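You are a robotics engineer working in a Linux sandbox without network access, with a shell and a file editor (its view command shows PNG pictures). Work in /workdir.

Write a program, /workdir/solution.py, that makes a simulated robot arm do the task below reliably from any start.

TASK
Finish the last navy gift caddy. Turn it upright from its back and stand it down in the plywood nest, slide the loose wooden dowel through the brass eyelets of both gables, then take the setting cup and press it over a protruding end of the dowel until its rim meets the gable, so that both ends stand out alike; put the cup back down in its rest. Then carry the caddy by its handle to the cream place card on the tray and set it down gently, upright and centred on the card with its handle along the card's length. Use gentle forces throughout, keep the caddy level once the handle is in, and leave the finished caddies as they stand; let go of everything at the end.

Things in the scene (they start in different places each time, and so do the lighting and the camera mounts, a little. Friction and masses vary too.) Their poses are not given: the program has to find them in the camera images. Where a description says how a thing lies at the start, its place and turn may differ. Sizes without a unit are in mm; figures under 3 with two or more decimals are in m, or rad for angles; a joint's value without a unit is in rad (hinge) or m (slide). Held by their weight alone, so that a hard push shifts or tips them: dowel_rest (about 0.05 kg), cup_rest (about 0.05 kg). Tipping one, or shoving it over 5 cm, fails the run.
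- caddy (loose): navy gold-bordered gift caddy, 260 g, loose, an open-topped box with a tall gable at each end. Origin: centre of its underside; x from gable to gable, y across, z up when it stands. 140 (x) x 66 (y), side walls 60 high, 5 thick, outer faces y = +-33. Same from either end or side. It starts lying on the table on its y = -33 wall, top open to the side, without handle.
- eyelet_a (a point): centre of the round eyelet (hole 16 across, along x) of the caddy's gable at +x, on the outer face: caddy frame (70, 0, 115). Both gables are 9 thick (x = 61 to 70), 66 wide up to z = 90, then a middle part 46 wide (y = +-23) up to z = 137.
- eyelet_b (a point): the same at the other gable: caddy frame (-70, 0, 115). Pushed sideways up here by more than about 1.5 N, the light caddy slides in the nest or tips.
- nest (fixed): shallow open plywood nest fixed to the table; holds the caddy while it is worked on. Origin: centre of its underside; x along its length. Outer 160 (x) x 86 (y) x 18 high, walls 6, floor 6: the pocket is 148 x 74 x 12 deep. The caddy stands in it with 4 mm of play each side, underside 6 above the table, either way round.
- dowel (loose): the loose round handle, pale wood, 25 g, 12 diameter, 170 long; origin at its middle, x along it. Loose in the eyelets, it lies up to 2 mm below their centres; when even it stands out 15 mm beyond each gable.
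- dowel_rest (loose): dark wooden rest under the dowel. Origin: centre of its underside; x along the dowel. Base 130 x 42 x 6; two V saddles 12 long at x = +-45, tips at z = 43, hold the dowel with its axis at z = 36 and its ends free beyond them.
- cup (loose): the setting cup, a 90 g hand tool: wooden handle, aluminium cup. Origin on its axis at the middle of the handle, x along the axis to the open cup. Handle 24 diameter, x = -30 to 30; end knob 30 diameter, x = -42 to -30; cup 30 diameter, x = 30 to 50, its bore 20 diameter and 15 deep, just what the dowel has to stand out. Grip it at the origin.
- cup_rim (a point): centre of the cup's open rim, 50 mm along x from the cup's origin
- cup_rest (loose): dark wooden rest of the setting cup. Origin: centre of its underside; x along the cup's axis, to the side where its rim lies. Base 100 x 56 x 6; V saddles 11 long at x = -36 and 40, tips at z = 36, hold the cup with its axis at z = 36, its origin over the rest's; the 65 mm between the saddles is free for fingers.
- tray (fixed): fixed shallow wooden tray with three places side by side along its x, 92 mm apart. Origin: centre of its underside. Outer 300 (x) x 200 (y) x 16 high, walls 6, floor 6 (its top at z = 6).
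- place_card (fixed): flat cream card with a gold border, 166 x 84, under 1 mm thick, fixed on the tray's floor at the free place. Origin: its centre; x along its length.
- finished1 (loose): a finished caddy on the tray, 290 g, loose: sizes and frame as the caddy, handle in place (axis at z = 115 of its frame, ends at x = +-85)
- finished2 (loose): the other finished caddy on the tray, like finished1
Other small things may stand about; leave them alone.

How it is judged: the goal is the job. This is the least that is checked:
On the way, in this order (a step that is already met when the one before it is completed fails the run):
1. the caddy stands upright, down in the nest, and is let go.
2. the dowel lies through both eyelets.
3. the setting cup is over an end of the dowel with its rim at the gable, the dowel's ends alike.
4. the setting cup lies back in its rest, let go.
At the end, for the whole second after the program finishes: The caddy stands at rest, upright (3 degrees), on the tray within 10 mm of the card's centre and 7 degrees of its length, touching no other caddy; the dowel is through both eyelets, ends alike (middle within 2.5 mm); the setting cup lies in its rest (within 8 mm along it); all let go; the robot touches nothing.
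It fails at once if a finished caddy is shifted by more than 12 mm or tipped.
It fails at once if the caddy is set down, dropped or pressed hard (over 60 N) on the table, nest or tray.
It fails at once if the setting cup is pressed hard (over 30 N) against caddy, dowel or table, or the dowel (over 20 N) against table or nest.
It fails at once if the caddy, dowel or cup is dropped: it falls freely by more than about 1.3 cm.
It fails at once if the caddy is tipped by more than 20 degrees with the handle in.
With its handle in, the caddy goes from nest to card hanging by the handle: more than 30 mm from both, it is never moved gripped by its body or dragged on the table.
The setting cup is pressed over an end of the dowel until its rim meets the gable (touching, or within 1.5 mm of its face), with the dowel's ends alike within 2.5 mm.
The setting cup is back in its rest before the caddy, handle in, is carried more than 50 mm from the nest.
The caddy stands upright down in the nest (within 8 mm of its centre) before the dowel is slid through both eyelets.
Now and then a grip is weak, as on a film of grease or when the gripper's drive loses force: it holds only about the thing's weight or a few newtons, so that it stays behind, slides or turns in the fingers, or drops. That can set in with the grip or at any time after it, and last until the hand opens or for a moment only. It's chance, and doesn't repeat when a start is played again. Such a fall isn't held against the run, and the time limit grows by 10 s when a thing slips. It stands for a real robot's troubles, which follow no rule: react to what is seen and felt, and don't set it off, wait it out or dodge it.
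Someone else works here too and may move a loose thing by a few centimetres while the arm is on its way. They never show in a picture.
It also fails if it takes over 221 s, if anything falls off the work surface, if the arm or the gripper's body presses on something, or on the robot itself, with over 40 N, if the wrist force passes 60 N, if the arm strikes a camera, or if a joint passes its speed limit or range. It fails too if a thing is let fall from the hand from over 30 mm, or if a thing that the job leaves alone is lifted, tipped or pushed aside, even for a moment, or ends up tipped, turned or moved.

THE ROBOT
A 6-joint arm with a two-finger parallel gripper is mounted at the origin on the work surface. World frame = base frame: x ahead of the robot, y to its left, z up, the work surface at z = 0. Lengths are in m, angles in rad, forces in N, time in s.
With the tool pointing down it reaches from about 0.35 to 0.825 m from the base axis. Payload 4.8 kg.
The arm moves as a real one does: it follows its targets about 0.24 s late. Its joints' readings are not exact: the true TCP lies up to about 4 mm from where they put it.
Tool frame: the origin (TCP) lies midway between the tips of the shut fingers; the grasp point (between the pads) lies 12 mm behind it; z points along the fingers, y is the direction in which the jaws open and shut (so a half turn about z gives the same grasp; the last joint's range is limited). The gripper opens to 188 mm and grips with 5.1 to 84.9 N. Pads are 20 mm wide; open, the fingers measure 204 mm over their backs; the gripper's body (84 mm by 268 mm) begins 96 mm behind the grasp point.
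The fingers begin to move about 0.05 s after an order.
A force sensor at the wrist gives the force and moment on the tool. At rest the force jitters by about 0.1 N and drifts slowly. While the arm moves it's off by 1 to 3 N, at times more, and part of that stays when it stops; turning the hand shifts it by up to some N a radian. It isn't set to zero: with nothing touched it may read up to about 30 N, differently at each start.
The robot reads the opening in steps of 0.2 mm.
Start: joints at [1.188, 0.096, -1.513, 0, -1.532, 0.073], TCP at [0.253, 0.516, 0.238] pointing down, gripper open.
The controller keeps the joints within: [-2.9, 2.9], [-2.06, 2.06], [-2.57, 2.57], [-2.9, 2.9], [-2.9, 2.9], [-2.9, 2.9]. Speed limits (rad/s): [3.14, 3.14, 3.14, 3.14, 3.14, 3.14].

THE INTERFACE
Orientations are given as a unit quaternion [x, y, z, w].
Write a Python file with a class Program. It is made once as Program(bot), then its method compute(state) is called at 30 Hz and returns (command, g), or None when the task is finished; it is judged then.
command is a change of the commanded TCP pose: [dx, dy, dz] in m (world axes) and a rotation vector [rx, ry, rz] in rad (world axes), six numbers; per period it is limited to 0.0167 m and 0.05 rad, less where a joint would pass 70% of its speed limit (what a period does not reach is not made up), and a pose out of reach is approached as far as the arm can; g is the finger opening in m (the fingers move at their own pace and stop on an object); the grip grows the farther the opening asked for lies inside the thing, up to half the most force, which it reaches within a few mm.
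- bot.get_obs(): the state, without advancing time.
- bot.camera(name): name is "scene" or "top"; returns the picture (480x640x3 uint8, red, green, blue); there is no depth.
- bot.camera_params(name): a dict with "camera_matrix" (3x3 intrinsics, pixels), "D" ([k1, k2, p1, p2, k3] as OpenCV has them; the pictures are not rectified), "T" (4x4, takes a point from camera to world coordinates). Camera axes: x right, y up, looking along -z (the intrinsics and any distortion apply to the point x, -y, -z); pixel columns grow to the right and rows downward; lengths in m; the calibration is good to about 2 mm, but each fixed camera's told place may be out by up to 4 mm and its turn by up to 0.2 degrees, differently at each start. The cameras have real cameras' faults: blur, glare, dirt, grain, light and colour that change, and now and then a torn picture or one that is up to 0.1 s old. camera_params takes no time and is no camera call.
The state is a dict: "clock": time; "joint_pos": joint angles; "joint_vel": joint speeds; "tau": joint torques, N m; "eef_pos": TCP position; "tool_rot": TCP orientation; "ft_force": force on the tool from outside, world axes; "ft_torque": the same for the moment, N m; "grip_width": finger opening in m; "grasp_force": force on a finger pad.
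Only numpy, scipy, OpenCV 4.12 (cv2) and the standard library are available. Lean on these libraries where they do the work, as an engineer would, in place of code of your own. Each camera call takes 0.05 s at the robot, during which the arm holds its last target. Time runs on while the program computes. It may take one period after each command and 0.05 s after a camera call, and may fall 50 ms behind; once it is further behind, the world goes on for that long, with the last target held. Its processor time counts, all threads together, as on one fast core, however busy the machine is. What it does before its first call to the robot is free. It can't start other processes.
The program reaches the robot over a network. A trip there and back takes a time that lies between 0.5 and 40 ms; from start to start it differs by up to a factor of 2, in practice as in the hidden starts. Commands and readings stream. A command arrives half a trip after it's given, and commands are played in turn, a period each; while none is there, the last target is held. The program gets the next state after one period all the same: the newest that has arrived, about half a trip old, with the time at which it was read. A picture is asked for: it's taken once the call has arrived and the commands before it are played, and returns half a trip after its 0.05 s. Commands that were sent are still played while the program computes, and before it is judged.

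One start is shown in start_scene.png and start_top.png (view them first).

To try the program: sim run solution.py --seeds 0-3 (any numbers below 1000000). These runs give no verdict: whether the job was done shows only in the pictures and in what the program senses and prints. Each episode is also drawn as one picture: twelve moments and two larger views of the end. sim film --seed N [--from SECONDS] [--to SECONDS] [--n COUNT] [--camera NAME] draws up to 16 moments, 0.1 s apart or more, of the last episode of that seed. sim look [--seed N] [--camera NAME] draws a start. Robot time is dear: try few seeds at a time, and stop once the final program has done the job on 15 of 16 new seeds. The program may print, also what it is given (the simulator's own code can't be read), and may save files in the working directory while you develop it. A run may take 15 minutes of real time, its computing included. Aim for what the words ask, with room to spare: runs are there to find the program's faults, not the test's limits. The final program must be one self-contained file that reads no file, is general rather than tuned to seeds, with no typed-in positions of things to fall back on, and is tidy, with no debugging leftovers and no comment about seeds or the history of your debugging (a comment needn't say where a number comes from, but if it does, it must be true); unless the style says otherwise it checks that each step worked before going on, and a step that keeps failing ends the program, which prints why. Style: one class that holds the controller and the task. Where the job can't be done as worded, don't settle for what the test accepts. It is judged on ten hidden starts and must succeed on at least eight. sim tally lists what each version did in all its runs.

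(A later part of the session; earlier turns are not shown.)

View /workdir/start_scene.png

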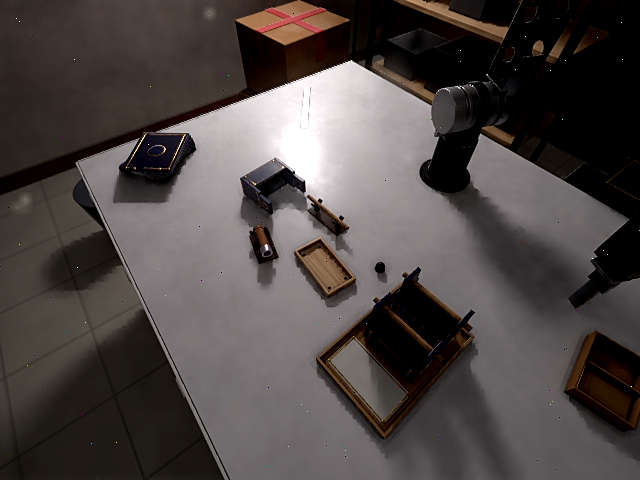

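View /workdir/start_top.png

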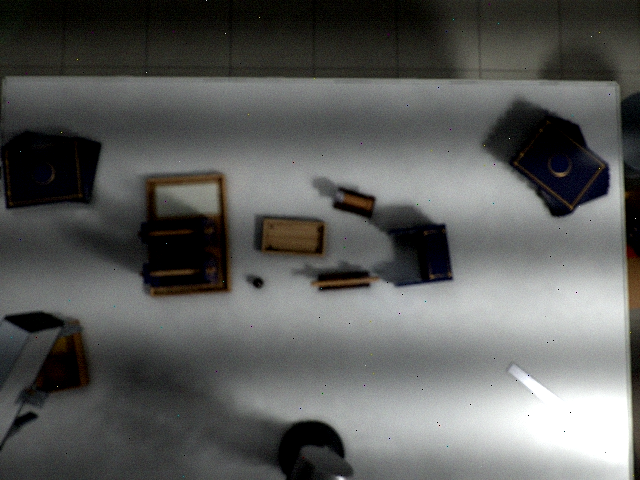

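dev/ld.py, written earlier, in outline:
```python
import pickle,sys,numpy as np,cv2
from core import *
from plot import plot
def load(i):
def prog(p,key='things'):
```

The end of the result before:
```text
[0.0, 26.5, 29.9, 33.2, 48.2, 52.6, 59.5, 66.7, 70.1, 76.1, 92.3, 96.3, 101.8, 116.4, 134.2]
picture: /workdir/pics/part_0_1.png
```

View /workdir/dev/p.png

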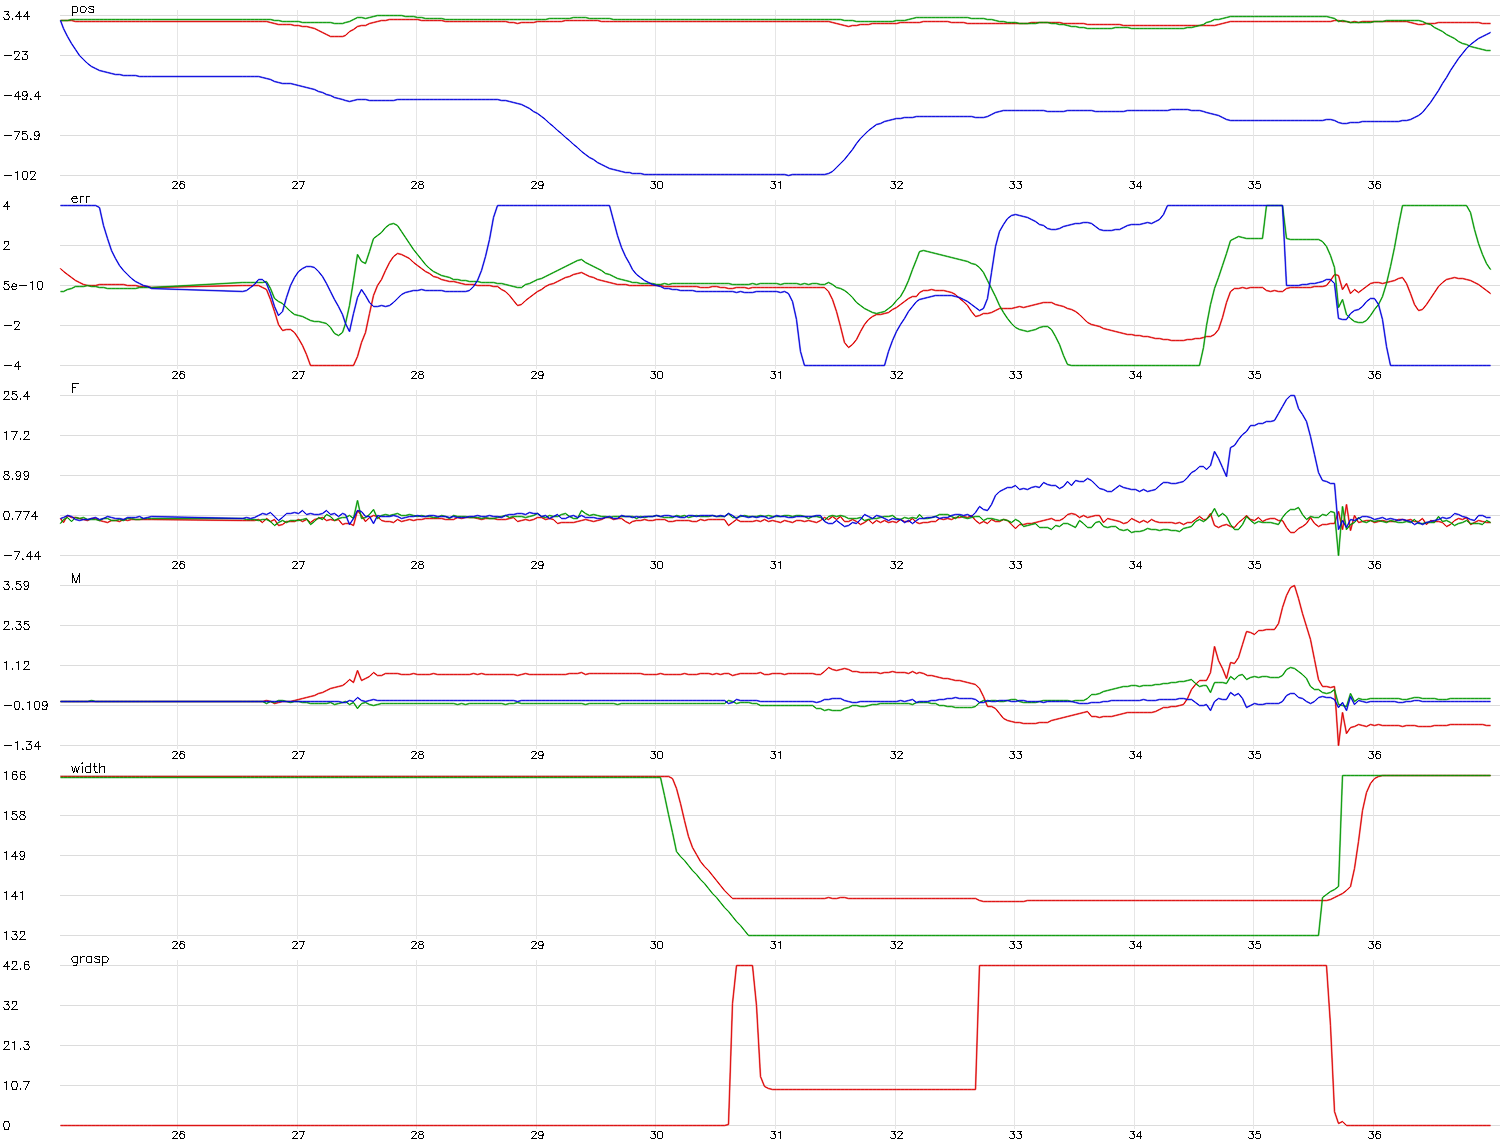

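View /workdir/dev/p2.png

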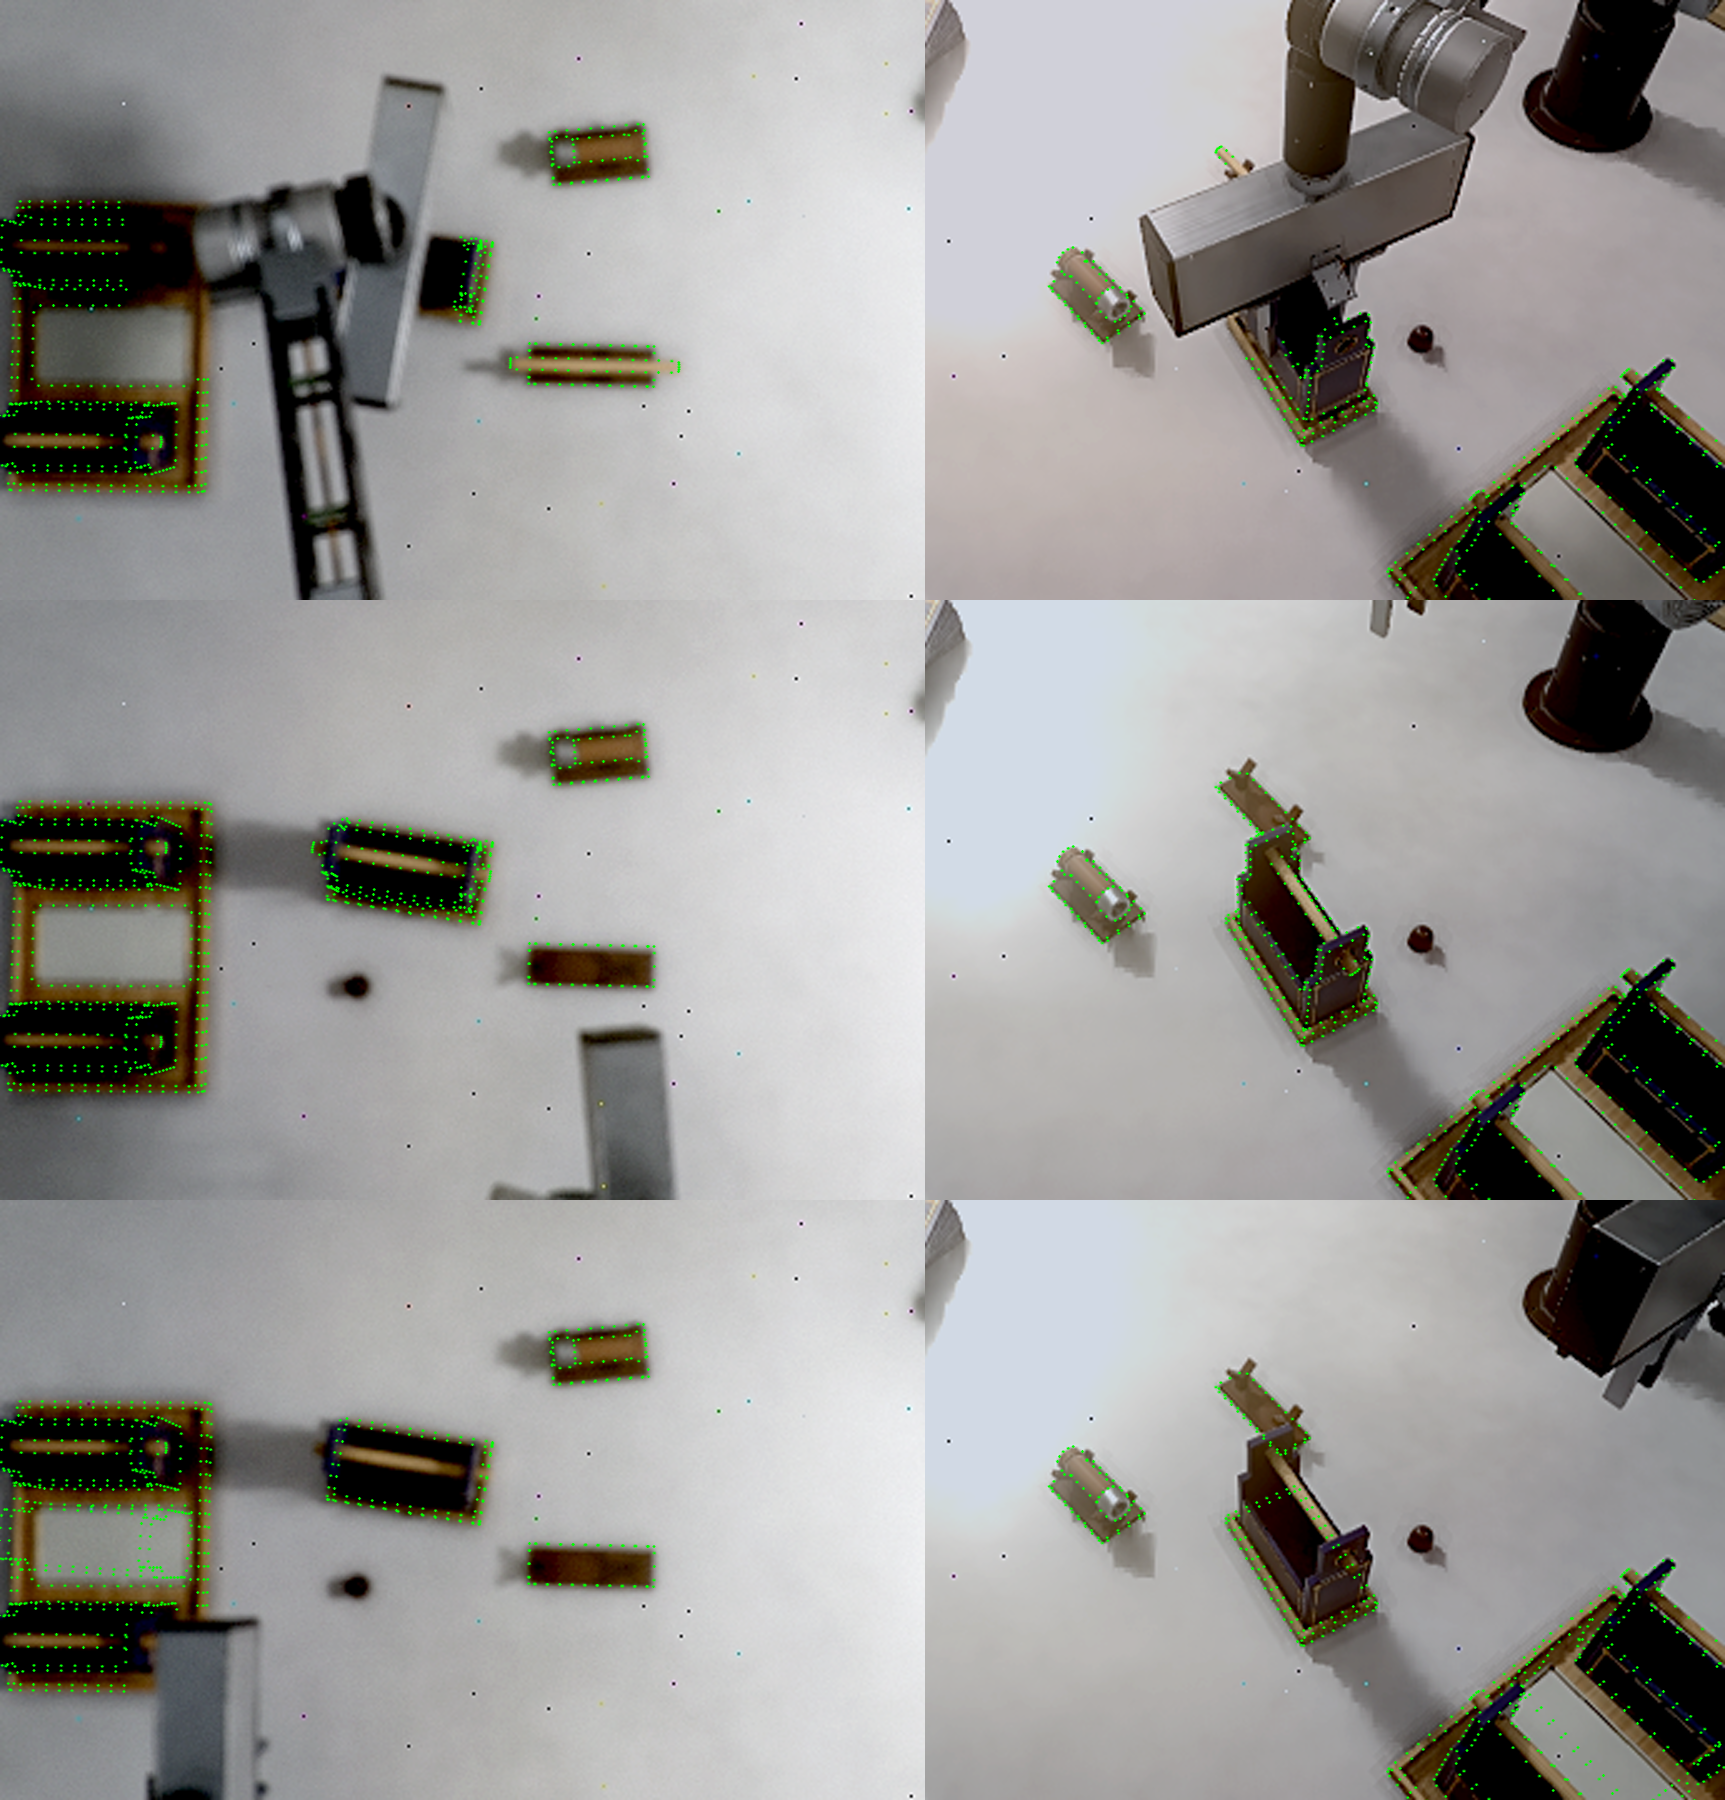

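```bash
cd /workdir; python3 dev/ld.py 6215 pic 134; cp dev/p.png dev/p3.png; python3 dev/ld.py 6215 118 134; cp dev/p.png dev/p2.png; python3 dev/ld.py 76024 118 133
```

View /workdir/dev/p.png

View /workdir/dev/p2.png

View /workdir/dev/p3.png

View /workdir/pics/part_0_1.png

```text
[0.0, 26.4, 30.0, 33.7, 48.9, 53.1, 59.8, 67.3, 70.4, 76.5, 93.0, 96.8, 102.1, 115.9, 134.8]
```

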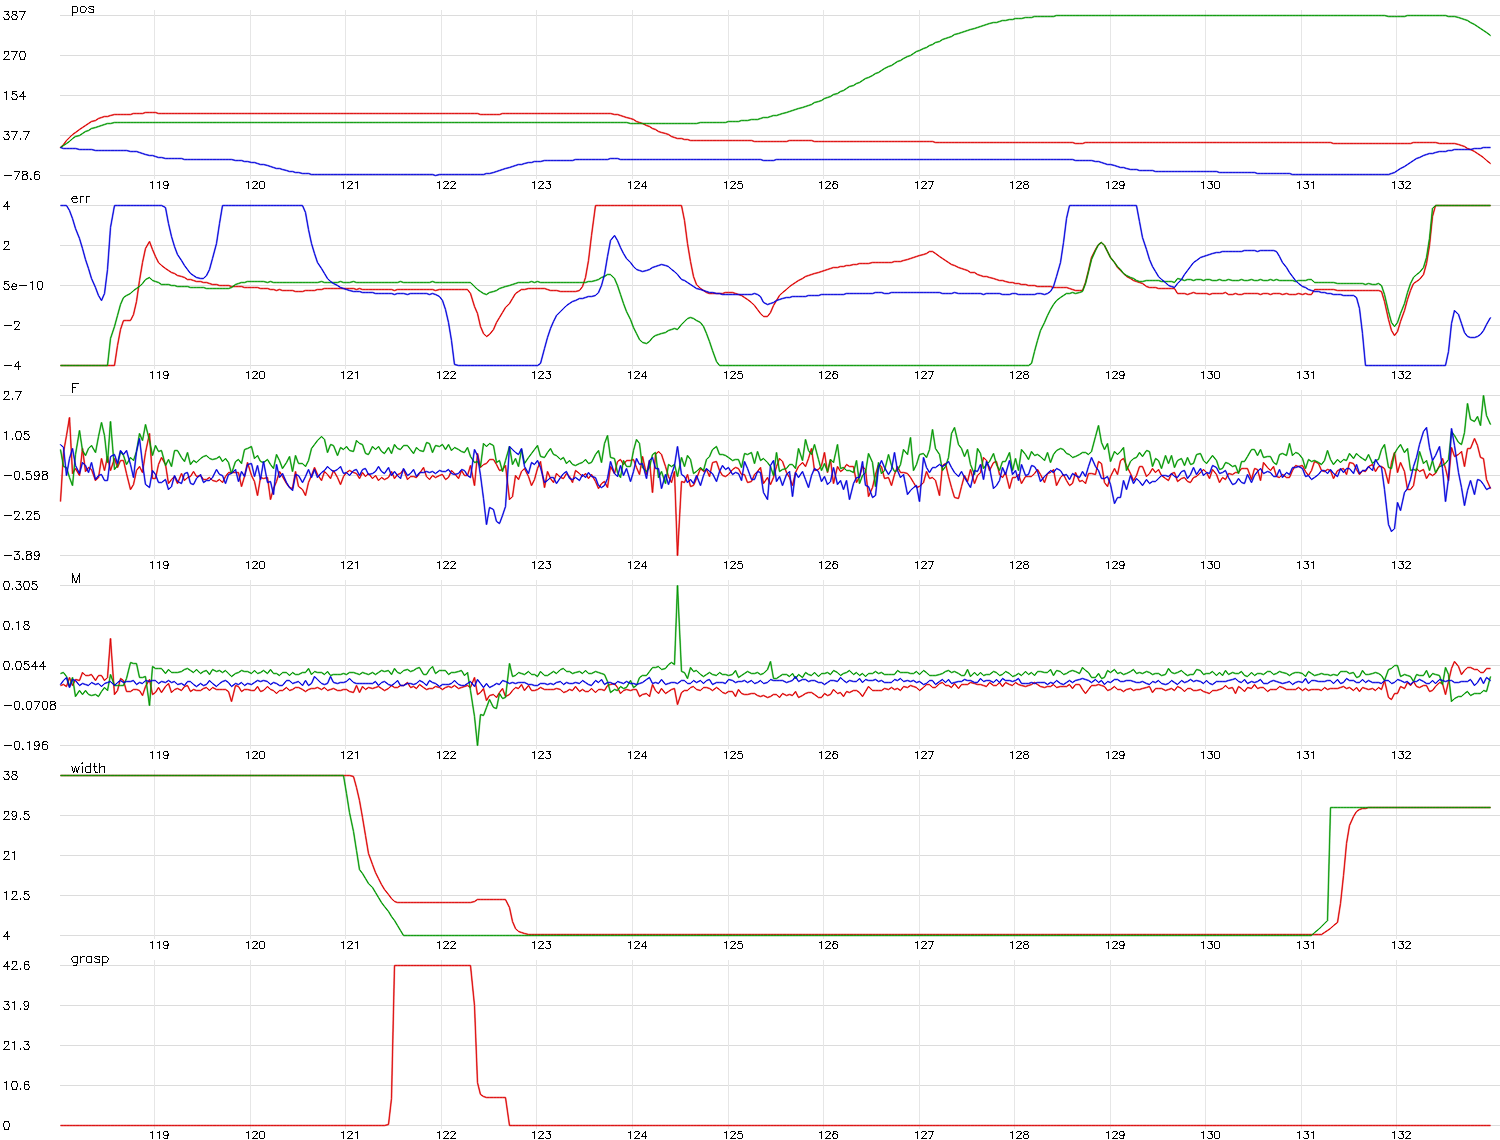

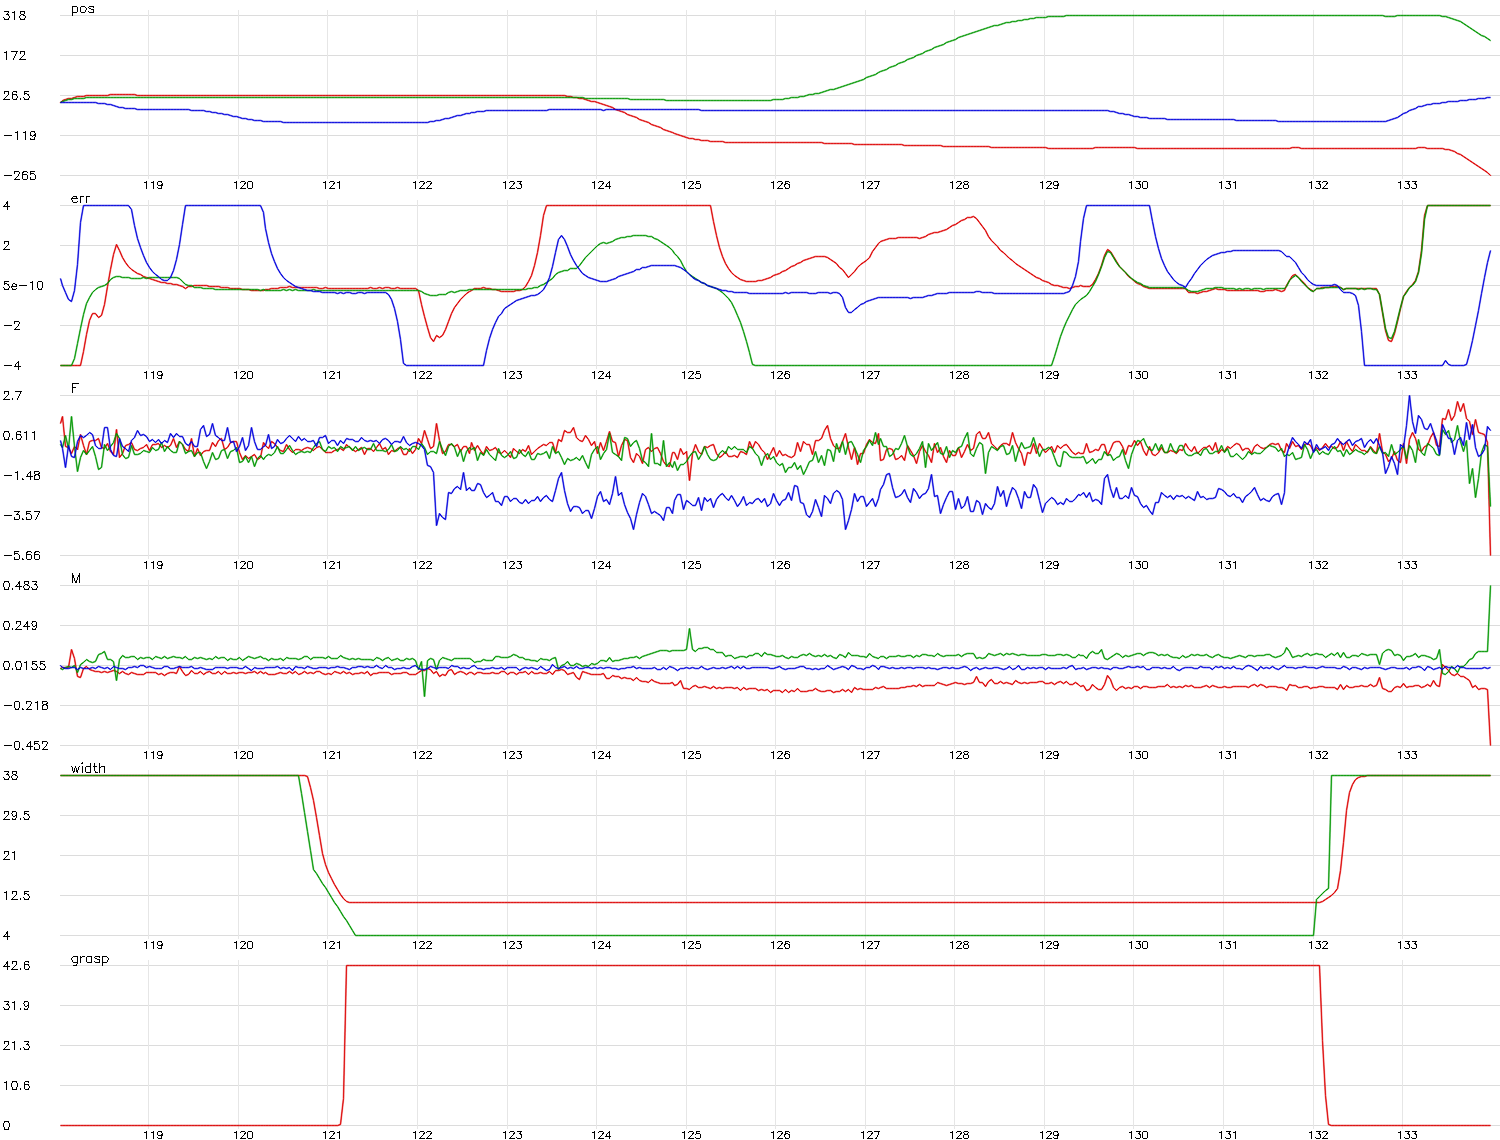

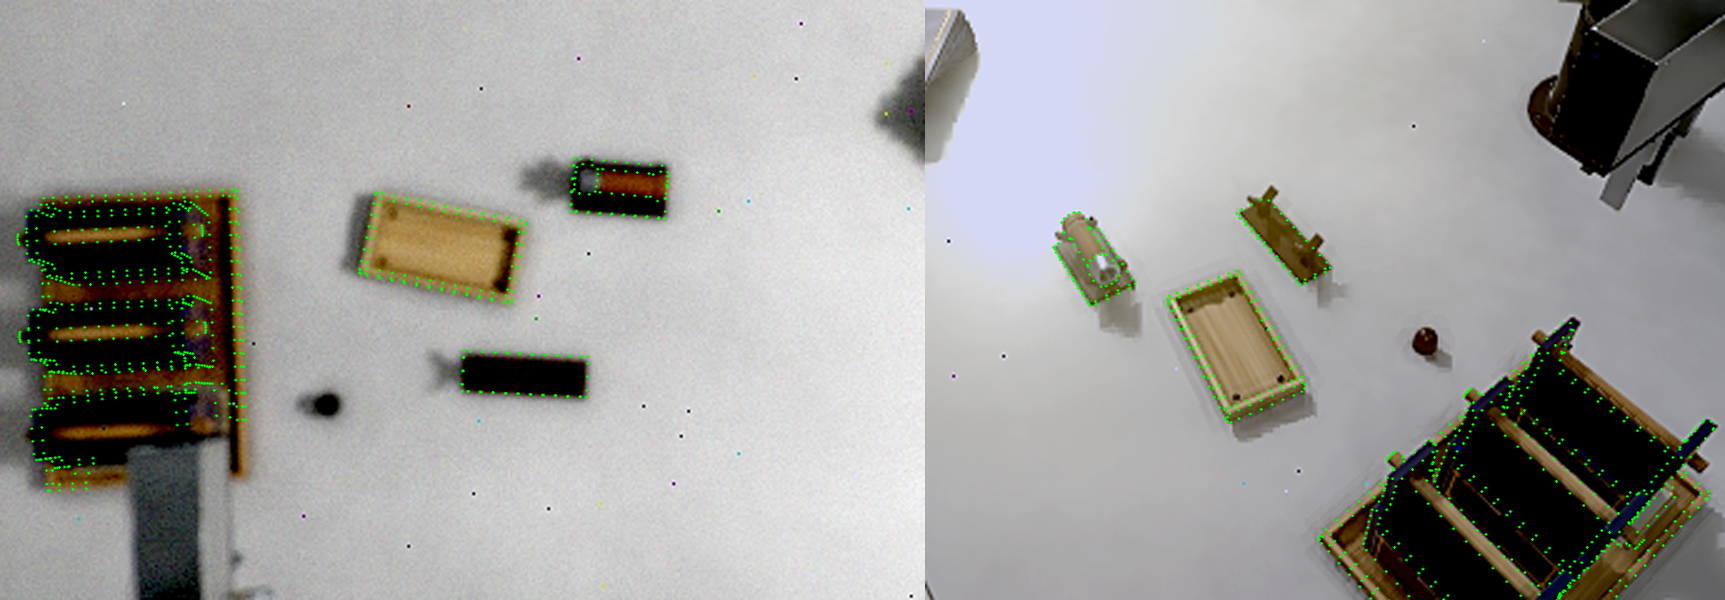

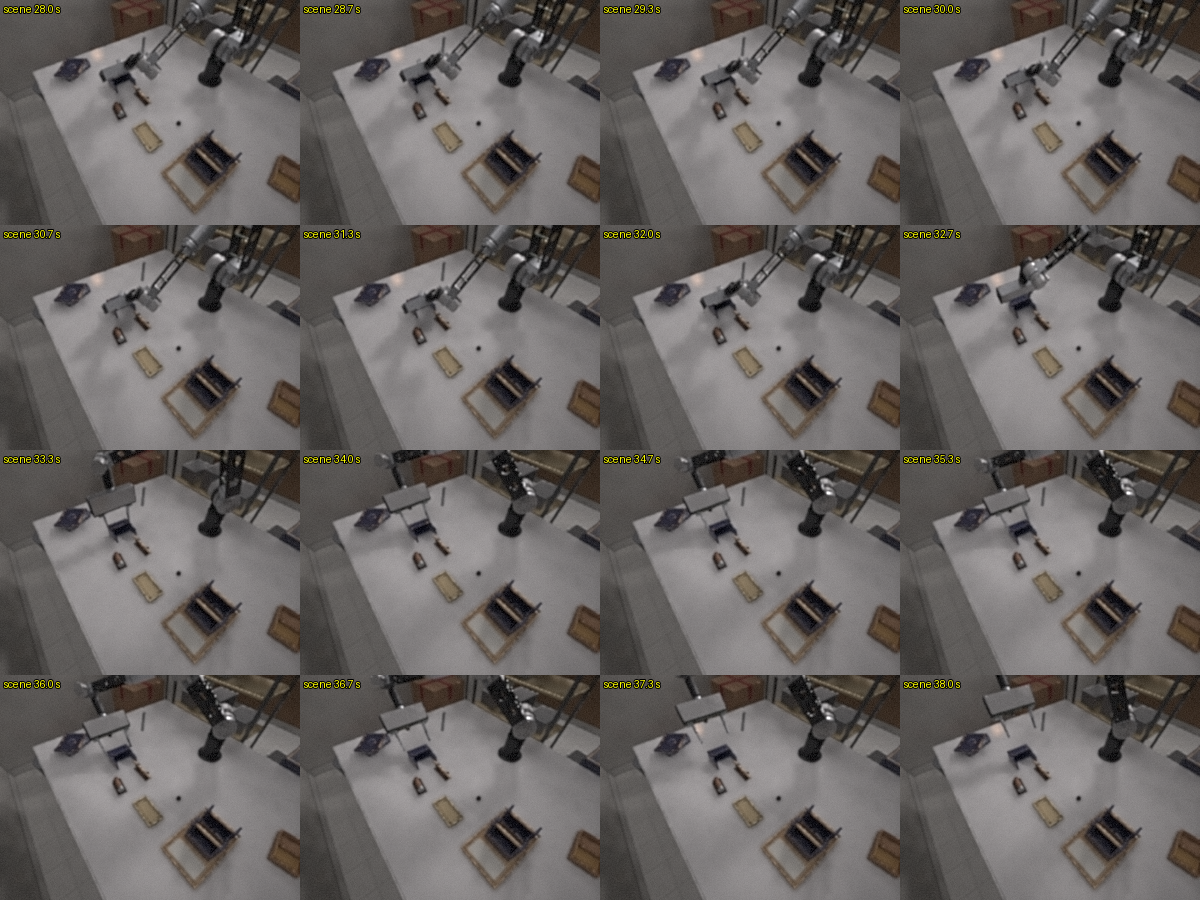

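```bash
cd /workdir/dev; cat > a3.py <<'E'
from ld import *
for i in ('6215','76024'):
    log,pics=load(i); T0=pics[0]['things']
    for p in pics:
        P=prog(p); out='%6.1f'%p['state']['clock']
        for n in('dowel','cup'):
            P.things={k:v for k,v in p['things'].items() if k!=n}
            f,m=P.fit({n:T0[n]},(.005,.005,0),(0,0,.03))
            out+=' %s %.2f (%.2f %.2f)'%(n,m,P.match(f,['scene']),P.match(f,['top']))
        P.things=dict(p['things']); P.things.pop('dowel',0); P.things.pop('caddy')
        for nm,T in(('nest',T0['nest']@frame(FLOOR*Z)),('card',T0['card'])):
            f,m=P.fit({'caddy':T},(.005,.005,0),(0,0,.03)); f2,m2=P.fit({'caddy':T,'dowel':T@frame(.113*Z)},(.005,.005,0),(0,0,.03))
            out+=' | %s %.2f %.2f d%.2f %s'%(nm,m,m2,P.fit({'dowel':f2['dowel']},(.003,.003,0),(0,0,.02))[1],(apply(inv(T),f2['caddy'][:3,3])*1e3).round(1)[:2])
        print(out)
E
python3 a3.py
```

```text
   0.0 dowel 0.78 (0.91 0.65) cup 0.56 (0.67 0.45) | nest 0.18 0.16 d0.19 [-0.6 -1.9] | card 0.17 0.18 d0.18 [8.1 5.9]
  26.4 dowel 0.78 (0.90 0.66) cup 0.51 (0.37 0.65) | nest 0.16 0.14 d0.13 [-2.1 -0.8] | card 0.17 0.17 d0.20 [0.2 6.4]
  30.0 dowel 0.78 (0.90 0.65) cup 0.59 (0.67 0.52) | nest 0.16 0.15 d0.18 [-1.  -2.4] | card 0.16 0.15 d0.13 [8.3 5.4]
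  33.7 dowel 0.79 (0.94 0.64) cup 0.48 (0.32 0.63) | nest 0.14 0.14 d0.13 [-1.8  0.3] | card 0.17 0.12 d0.16 [-0.8 11.5]
  48.9 dowel 0.76 (0.89 0.62) cup 0.57 (0.62 0.52) | nest 0.19 0.17 d0.17 [-0.2 -1.7] | card 0.16 0.15 d0.16 [-0.2  6.3]
  53.1 dowel 0.83 (0.95 0.72) cup 0.57 (0.67 0.47) | nest 0.13 0.13 d0.12 [-2.4  1.6] | card 0.16 0.19 d0.18 [9.1 5.2]
  59.8 dowel 0.77 (0.00 0.66) cup 0.54 (0.00 0.54) | nest 0.45 0.37 d0.13 [-0.8 -1.1] | card 0.17 0.17 d0.17 [-0.1  5.9]
  67.3 dowel 0.73 (0.84 0.63) cup 0.54 (0.61 0.47) | nest 0.65 0.54 d0.15 [-1.2 -0.9] | card 0.15 0.14 d0.18 [0.3 7. ]
  70.4 dowel 0.81 (0.83 0.00) cup 0.54 (0.64 0.45) | nest 0.72 0.60 d0.22 [-0.9 -1.2] | card 0.16 0.16 d0.16 [-0.6  5.8]
  76.5 dowel 0.34 (0.56 0.02) cup 0.62 (0.62 0.00) | nest 0.67 0.57 d0.20 [-1. -1.] | card 0.16 0.17 d0.17 [-0.3  6. ]
  93.0 dowel 0.27 (0.53 0.00) cup 0.54 (0.61 0.48) | nest 0.63 0.64 d0.80 [-1.  -0.7] | card 0.14 0.16 d0.16 [8.7 6.1]
  96.8 dowel 0.43 (0.60 -0.02) cup 0.64 (0.64 0.00) | nest 0.61 0.61 d0.67 [-1.1 -0.8] | card 0.16 0.16 d0.19 [8.2 5.6]
 102.1 dowel 0.43 (0.58 -0.02) cup 0.43 (0.43 0.00) | nest 0.71 0.70 d0.59 [-0.9 -0.9] | card 0.17 0.17 d0.18 [-0.3  5.9]
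 115.9 dowel 0.28 (0.54 0.01) cup 0.54 (0.62 0.46) | nest 0.65 0.70 d0.80 [-0.7 -0.6] | card 0.15 0.15 d0.17 [-0.   6.7]
 134.8 dowel 0.27 (0.52 0.02) cup 0.52 (0.58 0.46) | nest 0.17 0.16 d0.18 [-0.3 -1.8] | card 0.51 0.60 d0.90 [-0.   0.8]
   0.0 dowel 0.66 (0.89 0.43) cup 0.52 (0.60 0.43) | nest 0.17 0.17 d0.25 [-6.5 -3.7] | card 0.21 0.21 d0.23 [-3.  -1.4]
  26.5 dowel 0.73 (0.79 0.66) cup 0.60 (0.68 0.51) | nest 0.14 0.15 d0.22 [-2.3 -4.9] | card 0.20 0.20 d0.26 [-2.4 -1.2]
  29.9 dowel 0.66 (0.90 0.43) cup 0.51 (0.60 0.41) | nest 0.17 0.17 d0.26 [-6.9 -3.7] | card 0.20 0.20 d0.24 [-2.9 -1.4]
  33.2 dowel 0.71 (0.84 0.57) cup 0.58 (0.66 0.49) | nest 0.14 0.15 d0.24 [-7.5 -4. ] | card 0.21 0.20 d0.23 [-2.5 -1.5]
  48.2 dowel 0.63 (0.84 0.41) cup 0.49 (0.60 0.38) | nest 0.17 0.17 d0.27 [-6.5 -3.6] | card 0.20 0.20 d0.22 [-2.7 -1.6]
  52.6 dowel 0.77 (0.85 0.68) cup 0.53 (0.62 0.43) | nest 0.16 0.15 d0.18 [-7.8 -3.8] | card 0.21 0.21 d0.26 [-0.6 -1.4]
  59.5 dowel 0.51 (0.00 0.41) cup 0.49 (0.57 0.41) | nest 0.31 0.29 d0.14 [-0.5 -1.2] | card 0.17 0.17 d0.25 [-2.3 -1.3]
  66.7 dowel 0.64 (0.86 0.42) cup 0.49 (0.57 0.40) | nest 0.53 0.45 d0.24 [-1.2 -0.2] | card 0.19 0.20 d0.22 [-2.7 -1.4]
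  70.1 dowel 0.79 (0.86 0.00) cup 0.51 (0.62 0.41) | nest 0.45 0.38 d0.23 [-1.2 -0.5] | card 0.18 0.19 d0.20 [-2.4 -1.6]
  76.1 dowel 0.67 (0.67 0.00) cup 0.59 (0.59 0.00) | nest 0.62 0.51 d0.28 [-0.7 -0.3] | card 0.17 0.16 d0.13 [-2.7 -1.7]
  92.3 dowel 0.29 (0.24 0.33) cup 0.48 (0.56 0.40) | nest 0.53 0.57 d0.79 [-1.1 -0.3] | card 0.20 0.20 d0.22 [-3.  -1.5]
  96.3 dowel 0.46 (0.60 0.04) cup 0.61 (0.61 0.00) | nest 0.57 0.61 d0.83 [-0.9 -0.3] | card 0.20 0.21 d0.28 [-1.2 -1.6]
 101.8 dowel 0.63 (0.96 0.00) cup 0.41 (0.41 0.00) | nest 0.69 0.67 d0.70 [-0.6 -0.3] | card 0.19 0.18 d0.20 [-2.3 -1.6]
 116.4 dowel 0.28 (0.24 0.32) cup 0.50 (0.59 0.41) | nest 0.52 0.60 d0.81 [ 0.6 -0.1] | card 0.20 0.20 d0.22 [-2.8 -1.6]
 134.2 dowel 0.28 (0.22 0.34) cup 0.50 (0.58 0.43) | nest 0.51 0.59 d0.79 [0.8 0.1] | card 0.20 0.20 d0.23 [-2.7 -1.6]
```

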